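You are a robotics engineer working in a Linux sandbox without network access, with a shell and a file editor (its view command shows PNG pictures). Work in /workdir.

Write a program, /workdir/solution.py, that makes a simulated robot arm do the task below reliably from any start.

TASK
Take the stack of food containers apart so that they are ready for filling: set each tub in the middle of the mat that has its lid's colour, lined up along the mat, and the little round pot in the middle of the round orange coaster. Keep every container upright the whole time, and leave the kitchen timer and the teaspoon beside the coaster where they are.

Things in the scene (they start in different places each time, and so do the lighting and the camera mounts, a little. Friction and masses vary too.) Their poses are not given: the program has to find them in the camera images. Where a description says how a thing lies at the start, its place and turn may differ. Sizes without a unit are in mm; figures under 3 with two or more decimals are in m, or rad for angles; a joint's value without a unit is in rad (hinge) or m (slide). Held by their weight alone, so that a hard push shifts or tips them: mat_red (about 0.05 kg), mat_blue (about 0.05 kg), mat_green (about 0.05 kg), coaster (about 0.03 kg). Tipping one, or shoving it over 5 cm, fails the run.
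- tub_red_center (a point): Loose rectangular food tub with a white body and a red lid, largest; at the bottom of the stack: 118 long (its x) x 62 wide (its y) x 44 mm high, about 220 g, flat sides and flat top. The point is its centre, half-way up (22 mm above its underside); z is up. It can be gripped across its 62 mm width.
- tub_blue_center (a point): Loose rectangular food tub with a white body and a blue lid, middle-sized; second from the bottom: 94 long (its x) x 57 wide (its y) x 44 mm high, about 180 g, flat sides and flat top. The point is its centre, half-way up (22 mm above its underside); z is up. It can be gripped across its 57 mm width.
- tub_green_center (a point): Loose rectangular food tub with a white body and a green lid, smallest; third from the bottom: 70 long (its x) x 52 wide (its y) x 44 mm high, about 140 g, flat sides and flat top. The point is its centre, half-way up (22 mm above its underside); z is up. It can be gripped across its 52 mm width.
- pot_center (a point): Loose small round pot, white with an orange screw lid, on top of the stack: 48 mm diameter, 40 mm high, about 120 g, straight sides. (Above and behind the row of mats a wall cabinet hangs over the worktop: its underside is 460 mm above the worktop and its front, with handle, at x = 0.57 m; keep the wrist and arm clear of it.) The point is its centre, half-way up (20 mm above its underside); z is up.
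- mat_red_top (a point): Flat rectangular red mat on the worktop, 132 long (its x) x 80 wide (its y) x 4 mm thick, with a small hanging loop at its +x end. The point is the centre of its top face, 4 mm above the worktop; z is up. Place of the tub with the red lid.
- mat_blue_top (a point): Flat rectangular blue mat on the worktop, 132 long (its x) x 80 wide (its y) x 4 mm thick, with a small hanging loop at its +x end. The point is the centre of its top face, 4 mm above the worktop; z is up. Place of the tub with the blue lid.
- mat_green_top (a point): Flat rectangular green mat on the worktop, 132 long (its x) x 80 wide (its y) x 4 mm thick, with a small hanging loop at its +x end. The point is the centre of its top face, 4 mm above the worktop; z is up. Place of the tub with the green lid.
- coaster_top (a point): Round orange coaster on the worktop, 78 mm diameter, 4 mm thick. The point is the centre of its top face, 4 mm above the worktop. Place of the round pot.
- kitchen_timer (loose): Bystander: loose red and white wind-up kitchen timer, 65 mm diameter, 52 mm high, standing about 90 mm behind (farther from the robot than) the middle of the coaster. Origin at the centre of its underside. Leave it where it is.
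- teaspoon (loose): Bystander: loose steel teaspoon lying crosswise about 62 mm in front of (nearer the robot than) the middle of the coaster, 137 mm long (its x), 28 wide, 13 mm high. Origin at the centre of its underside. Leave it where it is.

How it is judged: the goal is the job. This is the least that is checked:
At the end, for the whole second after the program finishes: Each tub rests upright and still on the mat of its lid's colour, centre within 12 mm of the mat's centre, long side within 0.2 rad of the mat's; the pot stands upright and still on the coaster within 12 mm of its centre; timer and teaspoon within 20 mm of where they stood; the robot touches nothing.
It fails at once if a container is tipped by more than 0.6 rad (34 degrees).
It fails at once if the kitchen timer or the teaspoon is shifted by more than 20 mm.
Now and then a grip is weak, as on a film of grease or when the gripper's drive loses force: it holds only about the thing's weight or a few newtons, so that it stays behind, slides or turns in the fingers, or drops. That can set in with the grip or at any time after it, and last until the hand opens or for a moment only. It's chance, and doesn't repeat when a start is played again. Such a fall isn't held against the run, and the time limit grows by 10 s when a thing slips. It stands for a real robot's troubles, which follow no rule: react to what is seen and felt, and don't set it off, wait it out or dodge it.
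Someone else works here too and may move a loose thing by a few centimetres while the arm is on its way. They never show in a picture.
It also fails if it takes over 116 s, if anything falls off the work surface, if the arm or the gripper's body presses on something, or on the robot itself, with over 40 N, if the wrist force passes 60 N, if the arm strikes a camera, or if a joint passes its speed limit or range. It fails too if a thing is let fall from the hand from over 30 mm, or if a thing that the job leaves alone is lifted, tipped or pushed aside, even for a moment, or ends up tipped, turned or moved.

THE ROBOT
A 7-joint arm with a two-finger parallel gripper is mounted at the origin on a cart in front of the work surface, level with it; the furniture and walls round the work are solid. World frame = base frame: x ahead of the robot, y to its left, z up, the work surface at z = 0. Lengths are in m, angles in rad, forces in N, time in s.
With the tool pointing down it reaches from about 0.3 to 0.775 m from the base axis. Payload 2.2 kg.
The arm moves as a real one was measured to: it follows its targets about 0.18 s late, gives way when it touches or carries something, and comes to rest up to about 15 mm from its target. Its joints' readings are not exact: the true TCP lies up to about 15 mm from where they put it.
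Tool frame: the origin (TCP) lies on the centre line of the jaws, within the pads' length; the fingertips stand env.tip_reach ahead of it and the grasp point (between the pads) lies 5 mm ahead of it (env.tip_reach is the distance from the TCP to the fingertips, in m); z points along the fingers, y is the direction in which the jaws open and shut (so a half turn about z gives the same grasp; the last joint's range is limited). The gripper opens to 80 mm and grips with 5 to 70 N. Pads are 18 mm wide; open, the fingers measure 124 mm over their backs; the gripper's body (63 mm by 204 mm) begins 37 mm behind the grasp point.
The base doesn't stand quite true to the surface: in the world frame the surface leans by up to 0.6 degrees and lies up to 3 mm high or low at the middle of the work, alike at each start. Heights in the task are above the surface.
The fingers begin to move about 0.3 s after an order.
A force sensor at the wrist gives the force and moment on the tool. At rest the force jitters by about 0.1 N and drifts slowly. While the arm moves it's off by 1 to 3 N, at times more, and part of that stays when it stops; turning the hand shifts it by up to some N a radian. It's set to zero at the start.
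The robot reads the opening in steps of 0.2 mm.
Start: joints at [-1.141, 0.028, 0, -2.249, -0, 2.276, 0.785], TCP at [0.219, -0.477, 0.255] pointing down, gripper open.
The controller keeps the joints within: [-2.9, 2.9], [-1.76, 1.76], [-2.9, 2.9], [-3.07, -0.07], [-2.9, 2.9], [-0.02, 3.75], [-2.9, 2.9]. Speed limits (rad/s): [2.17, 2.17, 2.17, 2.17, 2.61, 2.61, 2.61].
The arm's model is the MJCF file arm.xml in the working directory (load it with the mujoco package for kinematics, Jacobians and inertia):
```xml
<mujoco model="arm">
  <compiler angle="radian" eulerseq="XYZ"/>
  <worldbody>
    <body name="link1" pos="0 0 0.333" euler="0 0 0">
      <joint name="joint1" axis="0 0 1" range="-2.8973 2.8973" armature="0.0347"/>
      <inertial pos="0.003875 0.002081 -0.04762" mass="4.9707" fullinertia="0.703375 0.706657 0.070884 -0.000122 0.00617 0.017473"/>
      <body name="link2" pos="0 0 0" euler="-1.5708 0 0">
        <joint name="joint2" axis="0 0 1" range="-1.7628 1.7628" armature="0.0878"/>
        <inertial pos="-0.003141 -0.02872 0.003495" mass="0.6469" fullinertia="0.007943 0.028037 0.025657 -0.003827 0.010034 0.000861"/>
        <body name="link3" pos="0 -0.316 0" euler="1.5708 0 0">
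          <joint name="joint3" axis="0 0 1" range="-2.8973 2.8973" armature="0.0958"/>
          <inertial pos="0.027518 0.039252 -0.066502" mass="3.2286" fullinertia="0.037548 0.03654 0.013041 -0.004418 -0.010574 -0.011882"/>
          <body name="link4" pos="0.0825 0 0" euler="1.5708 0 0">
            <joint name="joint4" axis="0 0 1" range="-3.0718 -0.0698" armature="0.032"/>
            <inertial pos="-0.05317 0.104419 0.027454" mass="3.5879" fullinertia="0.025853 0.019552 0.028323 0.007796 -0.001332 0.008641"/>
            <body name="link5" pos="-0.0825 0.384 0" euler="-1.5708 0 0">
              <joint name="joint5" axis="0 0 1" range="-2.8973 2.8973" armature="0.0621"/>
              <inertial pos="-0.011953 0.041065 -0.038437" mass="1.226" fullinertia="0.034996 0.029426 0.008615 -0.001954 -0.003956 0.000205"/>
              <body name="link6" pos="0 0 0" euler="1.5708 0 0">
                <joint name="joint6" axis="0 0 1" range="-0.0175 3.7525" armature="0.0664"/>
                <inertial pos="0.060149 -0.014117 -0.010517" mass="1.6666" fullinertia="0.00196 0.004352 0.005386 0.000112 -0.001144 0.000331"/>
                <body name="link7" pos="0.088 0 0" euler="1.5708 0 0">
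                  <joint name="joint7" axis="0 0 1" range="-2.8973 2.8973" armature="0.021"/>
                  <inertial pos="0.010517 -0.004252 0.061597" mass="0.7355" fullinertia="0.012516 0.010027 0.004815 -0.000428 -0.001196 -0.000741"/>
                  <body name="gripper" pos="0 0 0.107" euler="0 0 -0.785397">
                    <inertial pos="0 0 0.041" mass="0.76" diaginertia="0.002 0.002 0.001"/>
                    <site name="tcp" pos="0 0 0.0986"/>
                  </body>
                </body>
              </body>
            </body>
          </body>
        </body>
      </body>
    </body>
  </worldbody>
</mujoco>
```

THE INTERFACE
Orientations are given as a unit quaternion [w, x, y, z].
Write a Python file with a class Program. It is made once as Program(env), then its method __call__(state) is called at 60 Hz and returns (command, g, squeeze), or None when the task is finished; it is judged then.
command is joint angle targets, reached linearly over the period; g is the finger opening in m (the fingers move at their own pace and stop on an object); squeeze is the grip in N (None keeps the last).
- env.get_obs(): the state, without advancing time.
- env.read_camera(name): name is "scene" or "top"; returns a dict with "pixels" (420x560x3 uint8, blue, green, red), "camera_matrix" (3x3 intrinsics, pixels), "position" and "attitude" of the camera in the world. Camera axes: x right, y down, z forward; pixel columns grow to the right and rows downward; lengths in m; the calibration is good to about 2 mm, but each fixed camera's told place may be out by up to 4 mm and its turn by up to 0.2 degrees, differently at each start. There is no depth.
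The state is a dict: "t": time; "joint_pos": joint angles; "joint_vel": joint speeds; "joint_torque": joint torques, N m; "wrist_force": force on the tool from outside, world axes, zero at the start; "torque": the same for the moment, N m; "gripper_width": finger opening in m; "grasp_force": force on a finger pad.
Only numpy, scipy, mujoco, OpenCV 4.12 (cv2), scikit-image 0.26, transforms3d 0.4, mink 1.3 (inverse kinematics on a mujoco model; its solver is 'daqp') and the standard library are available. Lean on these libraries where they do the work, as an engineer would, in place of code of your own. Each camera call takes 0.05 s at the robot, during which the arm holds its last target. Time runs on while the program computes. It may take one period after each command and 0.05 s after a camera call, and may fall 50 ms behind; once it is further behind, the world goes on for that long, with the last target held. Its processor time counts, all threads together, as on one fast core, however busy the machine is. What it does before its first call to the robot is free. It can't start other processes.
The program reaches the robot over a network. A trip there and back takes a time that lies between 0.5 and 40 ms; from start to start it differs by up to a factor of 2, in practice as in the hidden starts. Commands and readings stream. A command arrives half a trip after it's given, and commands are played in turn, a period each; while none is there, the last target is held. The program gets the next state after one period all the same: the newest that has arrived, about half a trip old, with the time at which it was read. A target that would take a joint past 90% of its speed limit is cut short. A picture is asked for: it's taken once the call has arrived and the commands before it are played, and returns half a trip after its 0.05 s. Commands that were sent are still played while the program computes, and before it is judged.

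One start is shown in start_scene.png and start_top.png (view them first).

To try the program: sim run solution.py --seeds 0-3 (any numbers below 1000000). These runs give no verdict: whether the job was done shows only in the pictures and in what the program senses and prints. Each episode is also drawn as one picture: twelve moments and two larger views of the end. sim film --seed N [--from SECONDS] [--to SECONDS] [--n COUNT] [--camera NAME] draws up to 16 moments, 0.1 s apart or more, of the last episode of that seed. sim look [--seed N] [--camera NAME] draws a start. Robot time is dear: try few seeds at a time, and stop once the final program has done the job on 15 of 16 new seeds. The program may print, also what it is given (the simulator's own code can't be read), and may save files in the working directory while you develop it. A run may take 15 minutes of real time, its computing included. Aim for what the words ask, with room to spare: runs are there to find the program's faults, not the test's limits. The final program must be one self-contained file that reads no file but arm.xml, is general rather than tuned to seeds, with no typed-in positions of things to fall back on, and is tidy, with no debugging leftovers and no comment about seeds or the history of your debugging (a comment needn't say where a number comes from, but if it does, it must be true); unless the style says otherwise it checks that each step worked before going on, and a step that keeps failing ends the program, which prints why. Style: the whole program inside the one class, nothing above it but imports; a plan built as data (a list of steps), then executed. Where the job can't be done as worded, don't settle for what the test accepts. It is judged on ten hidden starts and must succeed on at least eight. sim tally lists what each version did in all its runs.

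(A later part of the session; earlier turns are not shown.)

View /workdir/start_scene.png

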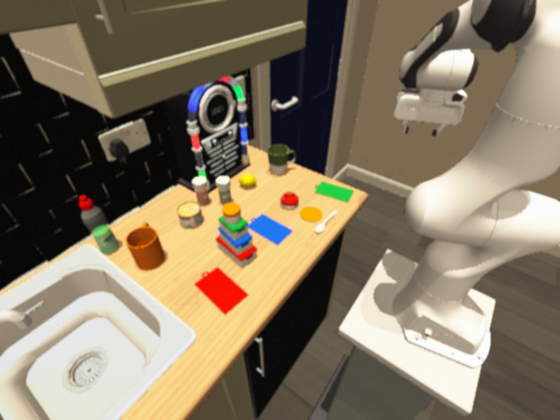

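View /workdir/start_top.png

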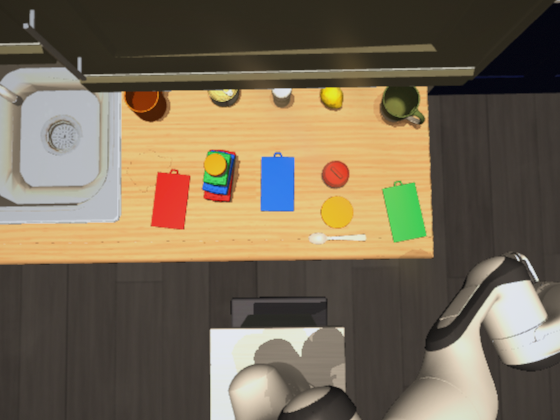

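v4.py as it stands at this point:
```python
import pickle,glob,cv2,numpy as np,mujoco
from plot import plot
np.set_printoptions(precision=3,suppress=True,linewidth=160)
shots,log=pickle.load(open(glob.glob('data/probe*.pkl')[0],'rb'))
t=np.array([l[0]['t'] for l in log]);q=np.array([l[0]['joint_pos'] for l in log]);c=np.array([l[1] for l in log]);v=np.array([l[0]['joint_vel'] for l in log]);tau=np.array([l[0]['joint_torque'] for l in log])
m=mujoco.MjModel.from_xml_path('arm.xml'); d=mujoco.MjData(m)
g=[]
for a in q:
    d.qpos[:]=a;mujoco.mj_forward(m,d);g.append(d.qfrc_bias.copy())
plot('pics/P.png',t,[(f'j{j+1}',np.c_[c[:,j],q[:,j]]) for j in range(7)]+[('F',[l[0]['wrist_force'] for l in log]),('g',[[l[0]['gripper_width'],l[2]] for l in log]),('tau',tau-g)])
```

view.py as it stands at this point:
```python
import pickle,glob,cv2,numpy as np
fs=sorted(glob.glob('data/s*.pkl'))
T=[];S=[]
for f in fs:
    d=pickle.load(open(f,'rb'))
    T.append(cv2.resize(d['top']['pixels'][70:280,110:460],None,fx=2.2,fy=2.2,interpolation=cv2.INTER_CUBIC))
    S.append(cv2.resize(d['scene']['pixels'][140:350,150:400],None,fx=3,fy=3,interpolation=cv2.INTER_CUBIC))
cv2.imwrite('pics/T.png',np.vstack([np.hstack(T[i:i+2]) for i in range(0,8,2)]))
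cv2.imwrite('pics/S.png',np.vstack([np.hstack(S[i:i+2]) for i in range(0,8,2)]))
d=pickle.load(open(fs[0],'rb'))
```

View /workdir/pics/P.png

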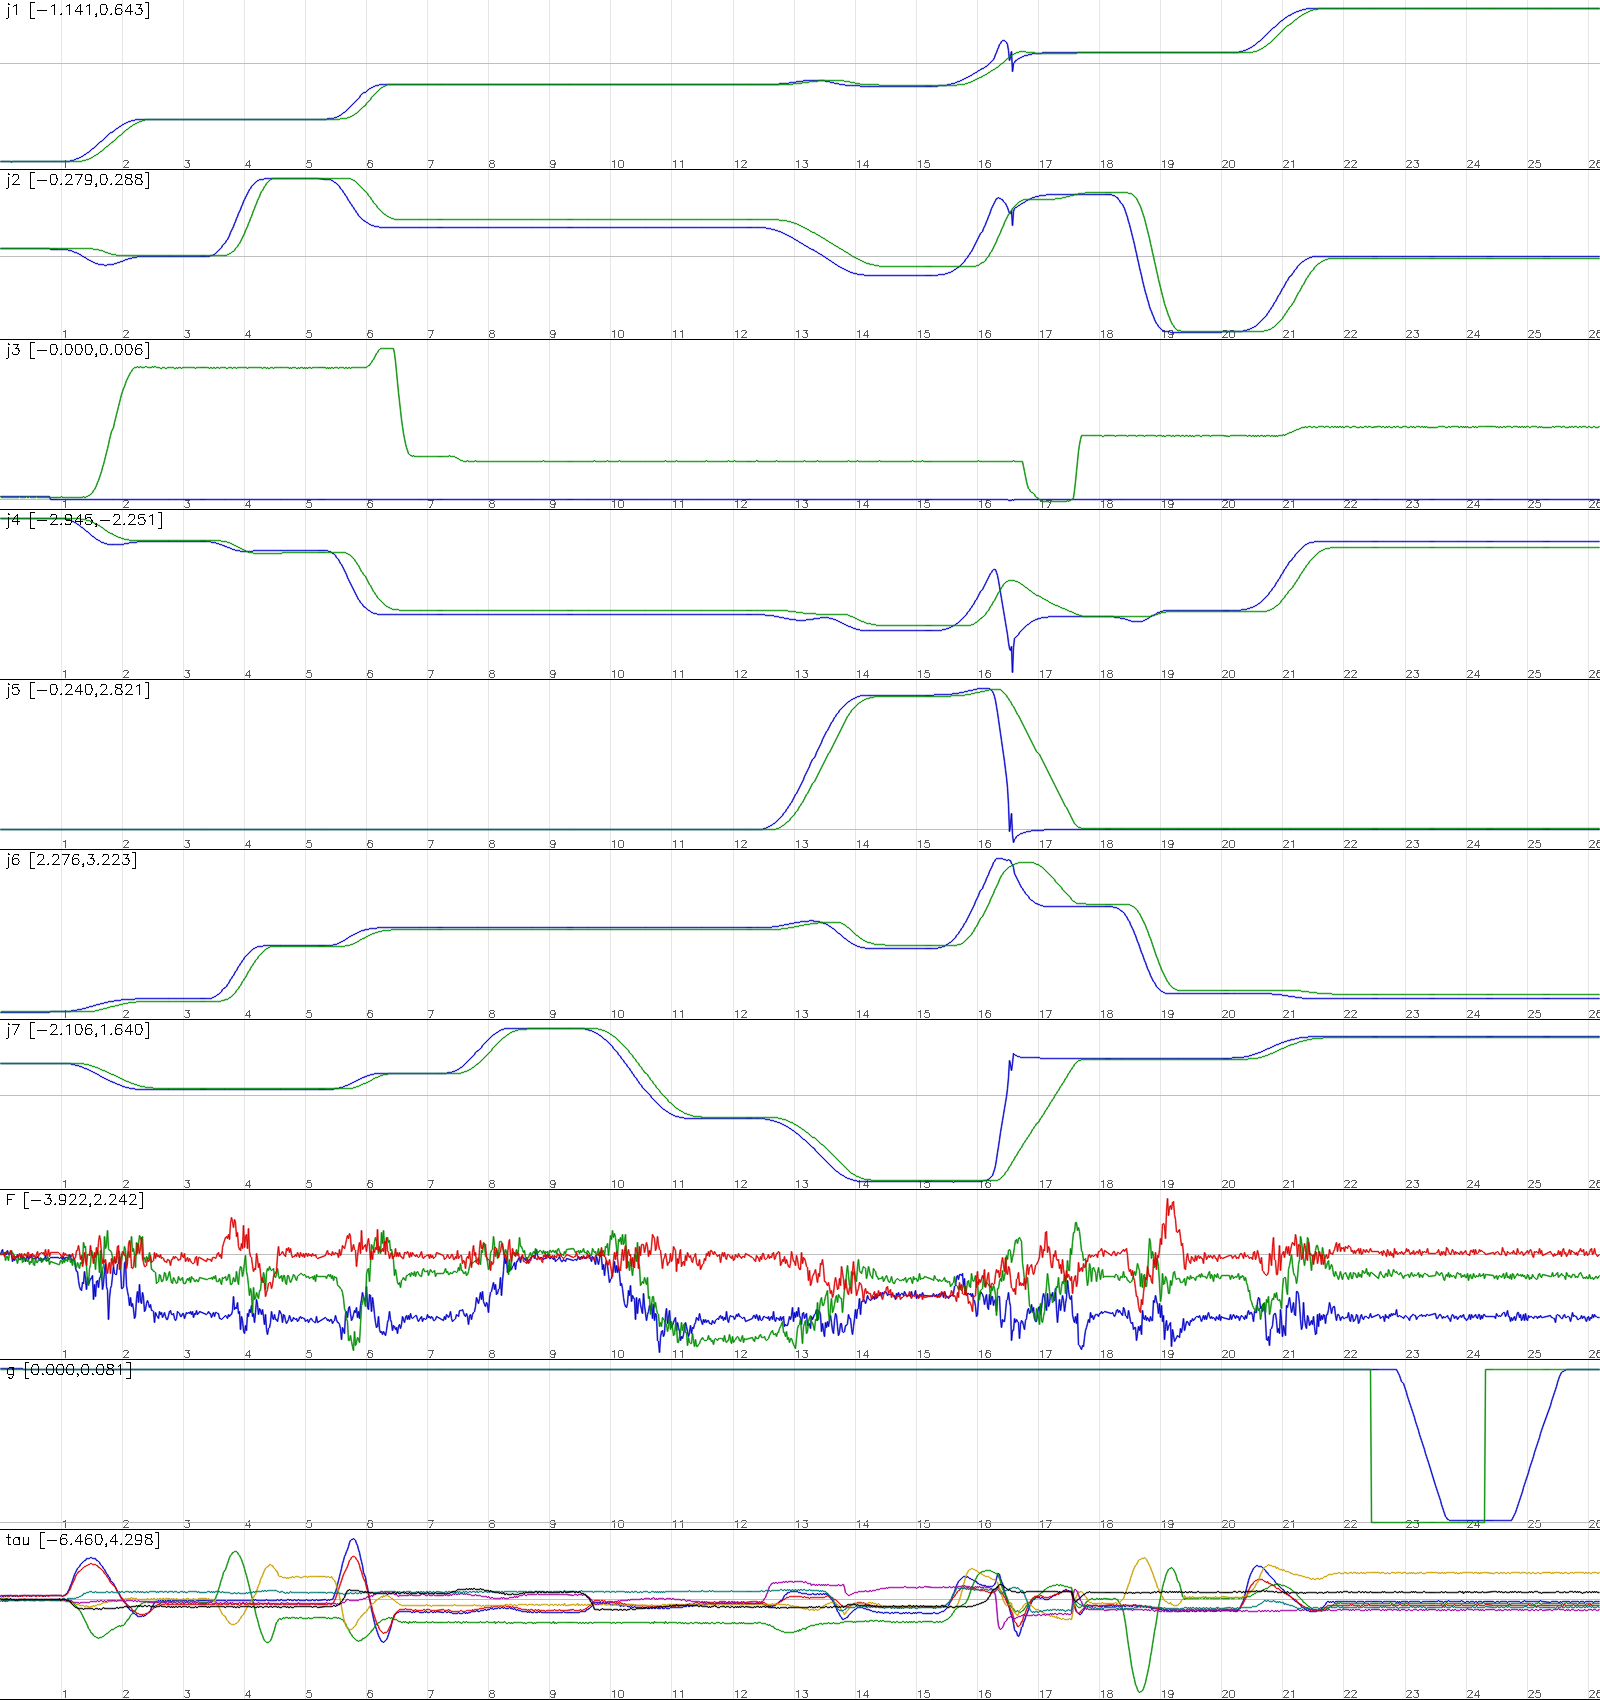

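```bash
cd /workdir; cat > ident.py <<'E'
exec(open('v4.py').read().split("plot('pics")[0])
g=np.array(g)
J=[];M=[]
for a in q:
    d.qpos[:]=a;mujoco.mj_forward(m,d);jp=np.zeros((3,7));jr=np.zeros((3,7));mujoco.mj_jacSite(m,d,jp,jr,0)
    J.append(np.r_[jp,jr]); 
J=np.array(J)
ok=((t<15.5)|(t>18))&(t>.5)
for off in (0,-0.0986,-0.05,0.05):
 for lag in (1,2,3,4,5):
  ce=np.array([np.interp(t-lag/60,t,c[:,j]) for j in range(7)]).T
  e=ce-q
  A=[];b=[]
  for i in np.where(ok)[0]:
    jr=J[i,3:];jp=J[i,:3]+np.cross(jr.T,[0,0,-off]).T
    A.append(np.c_[np.diag(e[i]),-np.diag(v[i]),jp.T@jp@e[i],jr.T@jr@e[i],-jp.T@jp@v[i],-jr.T@jr@v[i],np.diag(np.tanh(v[i]/.02)),np.eye(7)]);b.append(tau[i]-g[i])
  A=np.vstack(A);b=np.hstack(b);x=np.linalg.lstsq(A,b,rcond=None)[0]
  print(off,lag,np.std(A@x-b).round(3),x[:7],x[7:14],x[14:18],x[18:25])
for s in shots:
    i=np.argmin(abs(t-s['obs']['t']));print((tau-g)[i-10:i].mean(0),(c-q)[i]*1e3)
E
python ident.py
```

```text
0 1 0.245 [28.073 28.686 39.632 31.935 16.936 21.003  7.719] [4.711 5.631 4.628 8.157 2.775 3.076 1.241] [193.591   8.516  24.464   1.673] [ 0.182 -0.025  0.331  0.242  0.632  0.089  0.161]
0 2 0.212 [32.252 30.114 41.343 33.169 19.681 22.511  8.909] [ 4.92   5.754 11.103  8.247  2.943  3.023  1.307] [225.409  10.002  26.48    1.803] [ 0.135 -0.045  0.453  0.231  0.601  0.062  0.111]
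0 3 0.183 [37.346 31.556 43.558 33.744 22.177 23.993  9.992] [ 5.106  5.855 17.963  8.179  2.985  2.928  1.32 ] [262.901  11.259  28.356   1.846] [ 0.077 -0.062  0.585  0.226  0.573  0.042  0.068]
0 4 0.166 [43.372 33.21  45.643 33.368 24.059 25.62  10.865] [ 5.237  5.959 23.775  7.921  2.865  2.821  1.274] [305.648  11.93   29.784   1.759] [ 0.014 -0.077  0.696  0.225  0.548  0.033  0.04 ]
0 5 0.171 [50.043 35.282 46.849 31.891 25.099 27.552 11.491] [ 5.252  6.08  27.007  7.478  2.589  2.721  1.175] [351.776  11.763  30.304   1.537] [-0.044 -0.09   0.752  0.231  0.529  0.036  0.033]
-0.0986 1 0.239 [21.623 25.486 44.325 30.066 16.751 19.672  7.265] [ 3.819  5.115 26.813  7.283  2.755  2.72   1.147] [214.105   9.609  27.662   1.896] [ 0.273 -0.061  0.87   0.169  0.634  0.053  0.152]
-0.0986 2 0.202 [24.281 26.195 46.874 30.89  19.504 20.729  8.275] [ 3.891  5.186 35.909  7.262  2.926  2.572  1.188] [250.416  11.614  29.989   2.1  ] [ 0.224 -0.084  1.039  0.149  0.608  0.017  0.097]
-0.0986 3 0.169 [27.449 26.723 50.429 31.012 22.016 21.613  9.133] [ 3.928  5.232 46.098  7.08   2.971  2.364  1.175] [293.67   13.542  32.195   2.224] [ 0.163 -0.104  1.229  0.132  0.584 -0.013  0.047]
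-0.0986 4 0.148 [31.169 27.306 54.435 30.13  23.901 22.511  9.746] [ 3.917  5.293 55.759  6.708  2.852  2.135  1.104] [343.335  14.99   33.908   2.212] [ 0.094 -0.123  1.406  0.119  0.566 -0.034  0.012]
-0.0986 5 0.152 [35.28  28.257 58.041 28.081 24.906 23.659 10.099] [ 3.828  5.401 62.864  6.154  2.571  1.924  0.989] [397.039  15.593  34.566   2.037] [ 0.026 -0.14   1.525  0.11   0.553 -0.043 -0.003]
-0.05 1 0.239 [24.511 27.166 42.424 30.695 16.91  20.627  7.481] [ 4.248  5.428 15.083  7.673  2.773  2.954  1.191] [205.652   9.125  26.185   1.797] [ 0.23  -0.033  0.575  0.197  0.633  0.076  0.156]
-0.05 2 0.203 [27.845 28.269 44.462 31.658 19.681 21.986  8.578] [ 4.38   5.532 23.006  7.701  2.945  2.865  1.244] [240.315  10.89   28.423   1.967] [ 0.182 -0.054  0.724  0.181  0.605  0.044  0.103]
-0.05 3 0.17 [31.874 29.304 47.222 31.921 22.214 23.267  9.548] [ 4.482  5.615 31.717  7.569  2.991  2.725  1.244] [281.524  12.502  30.547   2.053] [ 0.122 -0.073  0.89   0.169  0.578  0.02   0.057]
-0.05 4 0.15 [36.626 30.493 50.094 31.179 24.13  24.652 10.291] [ 4.532  5.709 39.693  7.246  2.873  2.572  1.186] [328.889  13.578  32.219   2.003] [ 0.056 -0.09   1.04   0.162  0.557  0.007  0.025]
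-0.05 5 0.153 [41.878 32.102 52.259 29.268 25.187 26.34  10.783] [ 4.486  5.839 45.155  6.737  2.597  2.429  1.079] [380.396  13.804  32.927   1.804] [-0.007 -0.106  1.136  0.16   0.54   0.005  0.014]
0.05 1 0.255 [31.949 29.94  36.123 33.594 16.841 20.829  7.956] [ 5.159  5.712 -3.279  8.66   2.764  3.087  1.292] [179.176   7.85   22.7     1.536] [ 0.135 -0.037  0.169  0.298  0.63   0.092  0.167]
0.05 2 0.226 [37.017 31.596 37.69  35.173 19.524 22.34   9.231] [5.448 5.839 1.715 8.815 2.924 3.05  1.37 ] [207.45    9.054  24.416   1.627] [ 0.088 -0.056  0.263  0.293  0.597  0.067  0.119]
0.05 3 0.203 [43.211 33.306 39.626 36.157 21.943 23.838 10.415] [5.721 5.938 6.677 8.813 2.958 2.974 1.395] [240.285   9.965  25.945   1.63 ] [ 0.032 -0.072  0.358  0.293  0.567  0.051  0.08 ]
0.05 4 0.192 [50.52  35.236 41.305 36.271 23.742 25.477 11.399] [ 5.933  6.028 10.275  8.622  2.833  2.886  1.358] [277.137  10.262  27.011   1.51 ] [-0.028 -0.085  0.426  0.301  0.54   0.045  0.056]
0.05 5 0.2 [58.588 37.528 42.084 35.387 24.715 27.378 12.132] [ 6.006  6.115 11.219  8.244  2.556  2.798  1.265] [316.14    9.757  27.206   1.273] [-0.079 -0.094  0.438  0.315  0.52   0.05   0.052]
[ 0.255 -0.048  0.263 -0.022 -0.017 -0.047  0.015] [ 0.105 -0.786 -0.096 -0.34  -0.014  2.409  0.025]
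[-0.08  -0.157 -0.338  0.019 -0.243  0.545 -0.529] [ -0.211  -1.706  -5.435  -4.515  -0.005  15.672 -24.252]
[-0.046 -1.297 -0.345  1.582 -0.276  0.481 -0.505] [ -0.192  -3.661  -5.426   9.014  -0.007   0.504 -23.973]
[-0.877 -1.594 -0.739 -0.419  0.294  0.528  0.439] [ -5.413 -26.747  -1.786 -20.617  -0.02   12.041  12.73 ]
[-0.896 -1.622 -0.756 -0.37   0.35   0.556  0.512] [ -5.42  -26.756  -1.58  -20.448  -0.021  11.991  15.663]
[-0.3   -1.652 -0.185 -0.361 -0.236  0.564 -0.516] [ -5.407 -26.762  -1.575 -20.437  -0.001  11.708 -24.89 ]
[-0.939 -1.568 -0.514 -0.511  0.834 -0.572 -0.464] [-12.599 -31.096  -1.573 -22.919  22.26  -20.038 -33.652]
[-0.454  0.032 -0.413 -0.26  -0.688 -0.607  0.486] [ -4.23   -7.157  -2.628  -0.376 -24.734 -16.201  29.29 ]
[-0.794  0.086 -0.7    0.148 -0.804 -0.598  0.514] [ -4.226  -2.621  -2.644   5.378 -23.089 -17.608  26.333]
[-0.147 -0.285 -0.394  1.864 -0.736 -0.542  0.514] [  2.905   7.331  -2.99   25.953 -21.381 -28.715  29.47 ]
[-0.15  -0.277 -0.408  1.851 -0.731 -0.543  0.515] [  2.906   7.337  -2.991  25.939 -21.371 -28.703  29.476]
[-0.157 -0.277 -0.394  1.871 -0.738 -0.543  0.512] [  2.896   7.338  -2.994  25.949 -21.375 -28.701  29.468]
[-0.138 -0.284 -0.423  1.853 -0.729 -0.525  0.513] [  2.887   7.336  -2.992  25.94  -21.373 -28.702  29.461]
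[-0.155 -0.28  -0.418  1.864 -0.725 -0.516  0.516] [  2.905   7.342  -3.003  25.955 -21.367 -28.706  29.459]
```

```bash
cd /workdir; cat > mysim.py <<'E'
import numpy as np,mujoco
KQ=np.array([40,30,50,25,35,25,10.]);DQ=np.array([4,6,5,5,3,2,1.]);KX=np.array([400]*3+[15.]*3);DX=np.array([37]*3+[2.]*3)
class Sim:
    def __init__(s,q,fr,bias,visc=0):
        s.m=m=mujoco.MjModel.from_xml_path('arm.xml');m.opt.timestep=1/600;m.opt.gravity[:]=0;m.opt.integrator=3
        m.dof_frictionloss[:]=fr;m.dof_damping[:]=DQ+visc;m.dof_solimp[:,:2]=.9999;m.dof_solref[:,0]=.005;m.dof_armature[:]+=.05
        s.d=mujoco.MjData(m);s.d.qpos[:]=q;s.bias=bias;s.c=q.copy();s.J=np.zeros((6,7));s.f=np.zeros(3)
    def step(s,c):
        m,d,J=s.m,s.d,s.J
        mujoco.mj_forward(m,d);mujoco.mj_jacBody(m,d,J[:3],J[3:],m.nbody-1)
        K=np.diag(KQ)+J.T@(KX[:,None]*J);D=J.T@(DX[:,None]*J)
        for i in range(10):
            t=s.c+(c-s.c)*(i+1)/10
            d.qfrc_applied[:]=K@(t-d.qpos)-D@d.qvel+s.bias+J[:3].T@s.f
            mujoco.mj_step(m,d)
        s.c=c.copy();return d.qpos.copy()
E
cat > ident2.py <<'E'
exec(open('v4.py').read().split("plot('pics")[0])
from mysim import *
from scipy.optimize import least_squares
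tt=np.arange(t[0],t[-1],1/60)
Q=np.array([np.interp(tt,t,q[:,j]) for j in range(7)]).T
def run(x):
    C=np.array([np.interp(tt-x[14],t,c[:,j]) for j in range(7)]).T
    out=[]
    for a,b in((0,15.2),(18.1,22.5)):
        ii=np.where((tt>a)&(tt<b))[0];s=Sim(Q[ii[0]],abs(x[:7]),x[7:14]);s.c=C[ii[0]]
        out+= [s.step(C[i])-Q[i] for i in ii]
    return np.array(out).ravel()
x0=np.r_[.5,1,.5,1.2,.7,.55,.5,np.zeros(7)+.01,.05]
r=least_squares(run,x0,diff_step=None,x_scale=np.r_[np.ones(14),.05],max_nfev=12,jac=lambda x:(lambda f:np.array([(run(x+np.eye(15)[k]*h)-f)/h for k,h in enumerate([.03]*14+[.003])]).T)(run(x)))
print(r.x,run(x0).reshape(-1,7).std(0)*1e3,r.fun.reshape(-1,7).std(0)*1e3)
E
time python ident2.py
cat > col.py <<'E'
import pickle,glob,cv2,numpy as np
ims=[cv2.imread(f'pics/look_{s-9}.png')[70:275,110:460] for s in (15,17,20,22,25,31,40,34)]
rows=[]
for im in ims:
    h=cv2.cvtColor(im,cv2.COLOR_BGR2HSV)
    print(np.median(h[60:180,30:300].reshape(-1,3),0))
    rows.append(np.hstack([im,cv2.applyColorMap(np.clip(((h[...,0].astype(int)+5)%180)*6,0,255).astype(np.uint8),cv2.COLORMAP_TURBO),cv2.applyColorMap(h[...,1],cv2.COLORMAP_TURBO),cv2.applyColorMap(h[...,2],cv2.COLORMAP_TURBO)]))
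cv2.imwrite('pics/T.png',np.vstack(rows))
E
python col.py
```

View /workdir/pics/T.png

```text
[ 0.748  1.113  0.593  1.03   0.997  0.621  0.489  0.382  1.016  0.411 -0.783 -0.203  0.007 -0.005  0.089] [ 8.345  8.289  0.947  4.249 25.575  7.335 23.576] [0.446 1.502 0.22  1.695 7.788 2.1   5.923]
[ 23. 105. 240.]
[ 16. 147. 220.]
[ 16. 128. 215.]
[ 22. 110. 246.]
[ 17. 127. 232.]
[ 20. 117. 245.]
[ 17. 118. 233.]
[ 19. 124. 241.]

real	0m16.387s
user	0m17.793s
sys	0m0.168s
```

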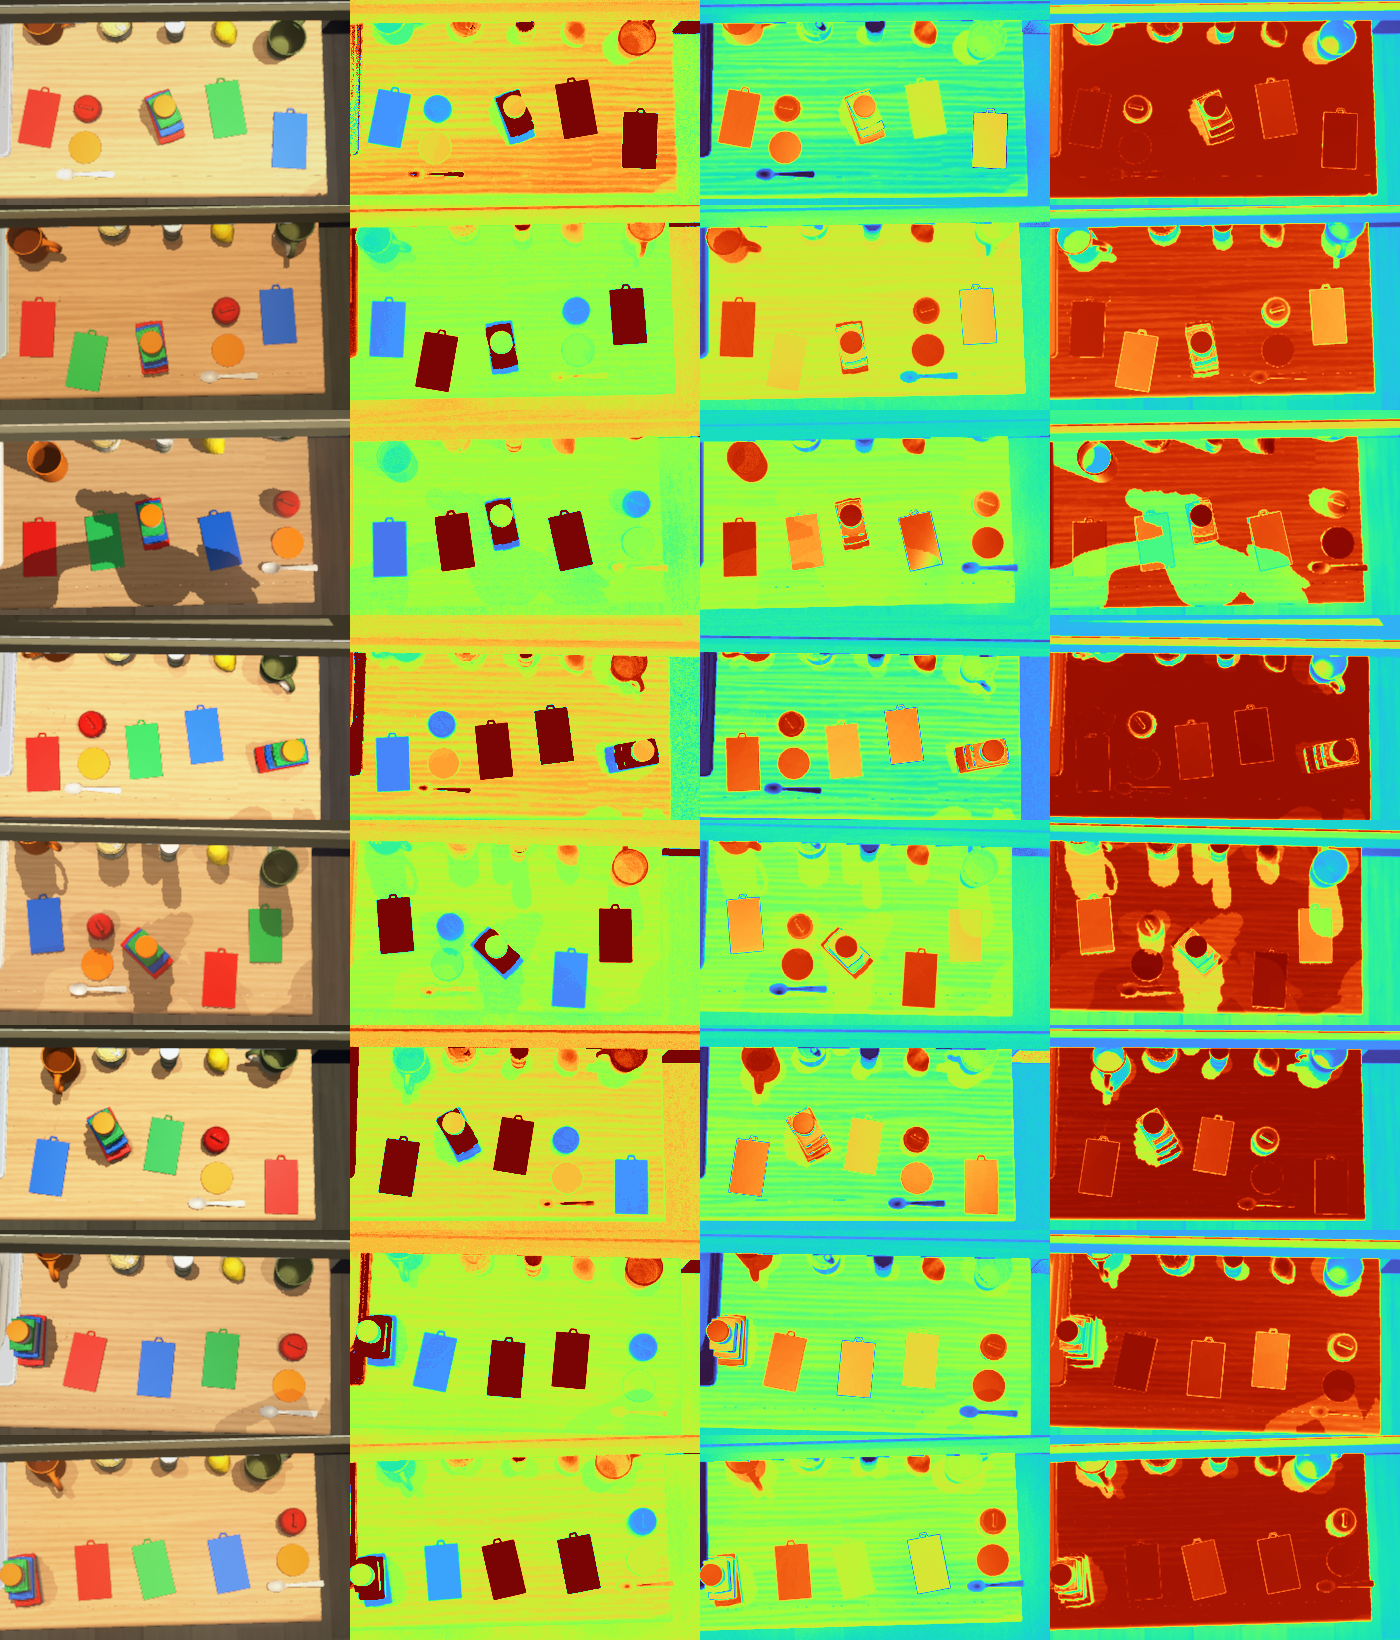

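```bash
cd /workdir; cat > tune.py <<'E'
import numpy as np,mujoco,sys,itertools
from collections import deque
from mysim import *
from scipy.spatial.transform import Rotation as Rot
np.set_printoptions(precision=2,suppress=True,linewidth=170)
m=mujoco.MjModel.from_xml_path('arm.xml');d=mujoco.MjData(m)
def fk(q):
    d.qpos[:]=q;mujoco.mj_kinematics(m,d);mujoco.mj_comPos(m,d);return d.site_xpos[0].copy(),d.site_xmat[0].reshape(3,3).copy()
def ik(q,x):
    R=Rot.from_euler('ZYX',[x[3],0,np.pi]).as_matrix();q=q.copy();J=np.zeros((6,7));a=[0,1,3,5,6]
    for i in range(4):
        p,r=fk(q);mujoco.mj_jacSite(m,d,J[:3],J[3:],0)
        q[a]+=np.linalg.lstsq(J[:,a],np.r_[x[:3]-p,Rot.from_matrix(R@r.T).as_rotvec()],rcond=None)[0]
    return q
way=[([.33,.1,.2,0],1.5),([.45,.15,.2,.4],1.),([.452,.147,.16,.4],.7),([.452,.147,.2,.4],.6),([.4,-.25,.2,0],1.6),([.4,-.25,.05,0],1.),([.402,-.248,.03,0],.7),([.4,-.25,.2,0],.9)]
q=np.array([-1.141,.028,0,-2.249,0,2.276,.785]);x=np.array([.219,-.477,.255,-1.141]);ref=[];ends=[];segs=[]
for w,T in way:
    n=int(T*60);s0=len(ref)
    for i in range(1,n+1):
        u=i/n;u=u**3*(10-15*u+6*u*u);q=ik(q,x+(w-x)*u);ref.append(q)
    x=np.array(w);ends.append(len(ref));segs.append((s0,len(ref)));ref+=[q]*45
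ref=np.array(ref);P=[fk(a) for a in ref];KK=[];DD=[]
for a in ref:
    fk(a);J=np.zeros((6,7));mujoco.mj_jacBody(m,d,J[:3],J[3:],m.nbody-1);KK.append(np.diag(KQ)+J.T@(KX[:,None]*J));DD.append(np.diag(DQ)+J.T@(DX[:,None]*J))
F0=np.array([.65,1.1,.55,1.1,.8,.58,.5])
def trial(seed,fs,lam,eps,ki,kd,lag,clipe):
    r=np.random.default_rng(seed);s=Sim(ref[0],F0*r.uniform(.7,1.35,7),r.uniform(-1,1,7)*[.4,1,.4,.8,.2,.1,.05]);dl=r.integers(4,7)
    pipe=deque([ref[0]]*dl);q=ref[0];I=np.zeros(7);E=[]
    for i,a in enumerate(ref):
        v=(a-ref[max(i-1,0)])*60;k=max(i-lag,0);e=ref[k]-q
        I+=ki*KK[i]@np.clip(e,-clipe,clipe)/60/(1+(abs(v).max()/.3)**2)
        tau=kd*DD[i]@v+fs*F0*np.tanh((v+lam*e)/eps)+I
        pipe.append(a+np.linalg.solve(KK[i],tau));q=s.step(pipe.popleft())
        p,R=fk(q);E.append([np.linalg.norm(p-P[k][0])*1e3,np.linalg.norm(R-P[k][1])/1.414*1e3,np.linalg.norm((p-P[k][0])[:2])*1e3])
    E=np.array(E);en=np.array(ends)
    return np.r_[[E[en+k,0].mean() for k in(6,18,30,44)],E[en+18,0].max(),E[en+18,1].mean(),E[en+44,1].mean(),max(E[segs[j][0]:segs[j][1]+8,2].max() for j in(2,3,6)),E[:,0].max()]
if __name__=='__main__':
  from multiprocessing import Pool
  cfg=[(0,0,1,0,0,12,1)]+list(itertools.product([.7,.9],[0,3,8],[.02],[2,4],[.8,1],[6],[.02]))
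  def f(c): return np.mean([trial(s,*c) for s in range(4)],0)
  with Pool(4) as p:
    for c,r in zip(cfg,p.map(f,cfg)): print(c,r)
E
OMP_NUM_THREADS=1 python tune.py
```

```text
(0, 0, 1, 0, 0, 12, 1) [ 7.16  5.05  4.53  4.51  8.08 18.59 17.83  6.88 29.97]
(0.7, 0, 0.02, 2, 0.8, 6, 0.02) [ 7.86  4.74  3.98  2.98  7.39 10.42  7.87  6.7  23.52]
(0.7, 0, 0.02, 2, 1, 6, 0.02) [ 8.85  4.83  3.98  2.95  7.68  9.78  7.68  7.11 25.23]
(0.7, 0, 0.02, 4, 0.8, 6, 0.02) [ 8.59  5.33  4.58  3.76  9.43 11.68  7.4   6.58 23.99]
(0.7, 0, 0.02, 4, 1, 6, 0.02) [ 9.55  6.    5.25  4.5   9.32 12.46  6.82  5.7  26.59]
(0.7, 3, 0.02, 2, 0.8, 6, 0.02) [ 7.87  3.73  3.05  2.4   6.23  6.11  5.39  5.15 23.14]
(0.7, 3, 0.02, 2, 1, 6, 0.02) [ 8.58  3.64  3.35  2.64  5.69  5.66  4.98  5.08 25.31]
(0.7, 3, 0.02, 4, 0.8, 6, 0.02) [ 8.26  4.77  4.51  3.04  7.52  7.39  6.01  5.2  23.52]
(0.7, 3, 0.02, 4, 1, 6, 0.02) [ 8.92  4.79  4.9   2.86  8.39  7.59  4.92  4.92 25.38]
(0.7, 8, 0.02, 2, 0.8, 6, 0.02) [ 7.37  3.35  2.71  2.19  5.8   5.    4.72  4.27 22.83]
(0.7, 8, 0.02, 2, 1, 6, 0.02) [ 7.98  3.24  3.07  2.49  5.27  5.18  4.75  4.18 24.67]
(0.7, 8, 0.02, 4, 0.8, 6, 0.02) [ 8.09  4.7   4.13  2.95  7.52  6.67  5.18  4.15 23.03]
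(0.7, 8, 0.02, 4, 1, 6, 0.02) [ 8.39  4.59  4.65  2.98  7.92  6.93  4.15  4.16 25.06]
(0.9, 0, 0.02, 2, 0.8, 6, 0.02) [ 8.55  4.88  3.8   2.8   7.4   9.14  8.72  6.89 23.27]
(0.9, 0, 0.02, 2, 1, 6, 0.02) [ 9.73  5.06  3.81  2.96  7.9  10.81  9.5   6.43 26.81]
(0.9, 0, 0.02, 4, 0.8, 6, 0.02) [ 9.14  5.33  5.23  4.31  8.75 12.52  7.09  6.77 23.98]
(0.9, 0, 0.02, 4, 1, 6, 0.02) [10.29  6.02  5.56  4.84 10.38 12.1   6.81  4.65 27.89]
(0.9, 3, 0.02, 2, 0.8, 6, 0.02) [ 8.22  3.21  2.85  2.22  5.42  4.03  4.69  4.01 22.84]
(0.9, 3, 0.02, 2, 1, 6, 0.02) [ 8.92  3.23  3.41  2.48  5.2   4.34  4.55  3.93 25.58]
(0.9, 3, 0.02, 4, 0.8, 6, 0.02) [ 8.63  4.23  4.67  2.79  7.02  5.16  4.46  3.65 23.14]
(0.9, 3, 0.02, 4, 1, 6, 0.02) [ 8.99  4.63  5.4   3.21  8.89  6.92  5.14  3.73 25.48]
(0.9, 8, 0.02, 2, 0.8, 6, 0.02) [ 7.62  2.87  2.69  2.    5.05  3.4   3.94  3.51 22.48]
(0.9, 8, 0.02, 2, 1, 6, 0.02) [ 8.1   2.88  3.23  2.21  4.86  3.84  3.63  3.42 25.11]
(0.9, 8, 0.02, 4, 0.8, 6, 0.02) [ 8.23  4.14  4.37  2.73  6.67  4.96  3.46  2.94 22.54]
(0.9, 8, 0.02, 4, 1, 6, 0.02) [ 8.35  4.38  5.09  2.92  8.    6.23  3.88  3.   25.38]
```

```bash
cd /workdir; python - <<'E'
s=open('tune.py').read()
s=s.replace("KK=[];DD=[]","KK=[];DD=[];MM=[]").replace("    fk(a);J=np","    fk(a);mujoco.mj_forward(m,d);M=np.zeros((7,7));[mujoco.mj_mulM(m,d,M[k],np.eye(7)[k]) for k in range(7)];MM.append(M);J=np")
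s=s.replace("tau=kd*DD[i]@v+","acc=(a-2*ref[max(i-1,0)]+ref[max(i-2,0)])*3600*(i>3)\n        tau=kd*(DD[i]@v+MM[i]@acc)+")
s=s.replace("[.7,.9],[0,3,8],[.02],[2,4],[.8,1],[6],[.02]","[.8,1],[5,12,25],[.03],[1.5,3],[1],[5,6],[.02]")
open('tune.py','w').write(s)
E
OMP_NUM_THREADS=1 python tune.py
```

```text
(0, 0, 1, 0, 0, 12, 1) [ 7.16  5.05  4.53  4.51  8.08 18.59 17.83  6.88 29.97]
(0.8, 5, 0.03, 1.5, 1, 5, 0.02) [ 2.22  1.95  1.69  1.41  3.3   5.12  4.24  3.35 15.26]
(0.8, 5, 0.03, 1.5, 1, 6, 0.02) [ 2.09  1.81  1.55  1.33  2.83  5.04  4.08  3.31 19.1 ]
(0.8, 5, 0.03, 3, 1, 5, 0.02) [ 2.66  1.99  1.46  0.95  3.54  4.59  3.24  3.84 15.14]
(0.8, 5, 0.03, 3, 1, 6, 0.02) [ 2.48  1.77  1.22  0.91  3.16  4.32  3.31  3.6  19.06]
(0.8, 12, 0.03, 1.5, 1, 5, 0.02) [ 1.86  1.55  1.3   1.09  2.72  4.03  3.01  2.73 15.2 ]
(0.8, 12, 0.03, 1.5, 1, 6, 0.02) [ 1.83  1.52  1.28  1.09  2.19  3.81  2.67  2.77 18.97]
(0.8, 12, 0.03, 3, 1, 5, 0.02) [ 2.34  1.61  1.03  0.66  2.76  3.18  2.23  3.08 15.07]
(0.8, 12, 0.03, 3, 1, 6, 0.02) [ 2.09  1.42  0.99  0.75  2.47  3.06  2.15  3.06 18.94]
(0.8, 25, 0.03, 1.5, 1, 5, 0.02) [ 1.8   1.45  1.14  0.9   2.34  3.83  2.32  2.38 15.07]
(0.8, 25, 0.03, 1.5, 1, 6, 0.02) [ 2.11  1.49  1.1   0.86  2.38  3.9   2.6   2.48 18.74]
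(0.8, 25, 0.03, 3, 1, 5, 0.02) [ 2.14  1.5   0.94  0.65  2.39  3.05  2.22  2.56 14.94]
(0.8, 25, 0.03, 3, 1, 6, 0.02) [ 2.39  1.33  0.78  0.57  2.28  3.02  1.68  2.6  18.7 ]
(1, 5, 0.03, 1.5, 1, 5, 0.02) [ 2.3   1.66  1.44  1.29  2.86  3.61  3.27  2.89 14.96]
(1, 5, 0.03, 1.5, 1, 6, 0.02) [ 2.05  1.54  1.37  1.24  2.64  3.57  3.37  2.88 19.29]
(1, 5, 0.03, 3, 1, 5, 0.02) [ 2.75  1.68  1.24  1.    3.05  4.08  3.15  3.66 14.83]
(1, 5, 0.03, 3, 1, 6, 0.02) [ 2.49  1.7   1.4   1.08  2.92  4.2   3.29  3.6  19.24]
(1, 12, 0.03, 1.5, 1, 5, 0.02) [ 1.84  1.18  0.95  0.87  2.2   2.9   2.6   2.16 14.9 ]
(1, 12, 0.03, 1.5, 1, 6, 0.02) [ 1.71  1.25  0.99  0.87  1.93  2.75  2.4   1.93 19.17]
(1, 12, 0.03, 3, 1, 5, 0.02) [ 2.18  1.3   0.87  0.66  2.5   3.05  2.27  2.75 14.77]
(1, 12, 0.03, 3, 1, 6, 0.02) [ 2.07  1.47  1.    0.68  2.36  3.06  2.16  2.46 19.13]
(1, 25, 0.03, 1.5, 1, 5, 0.02) [ 1.7   1.07  0.8   0.68  1.78  2.45  1.84  1.71 14.8 ]
(1, 25, 0.03, 1.5, 1, 6, 0.02) [ 1.87  1.2   0.85  0.68  2.01  2.93  1.95  1.79 19.02]
(1, 25, 0.03, 3, 1, 5, 0.02) [ 2.16  1.35  0.87  0.7   2.19  2.99  1.73  1.97 14.67]
(1, 25, 0.03, 3, 1, 6, 0.02) [ 2.24  1.43  0.87  0.63  2.38  3.08  1.52  1.72 18.98]
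```

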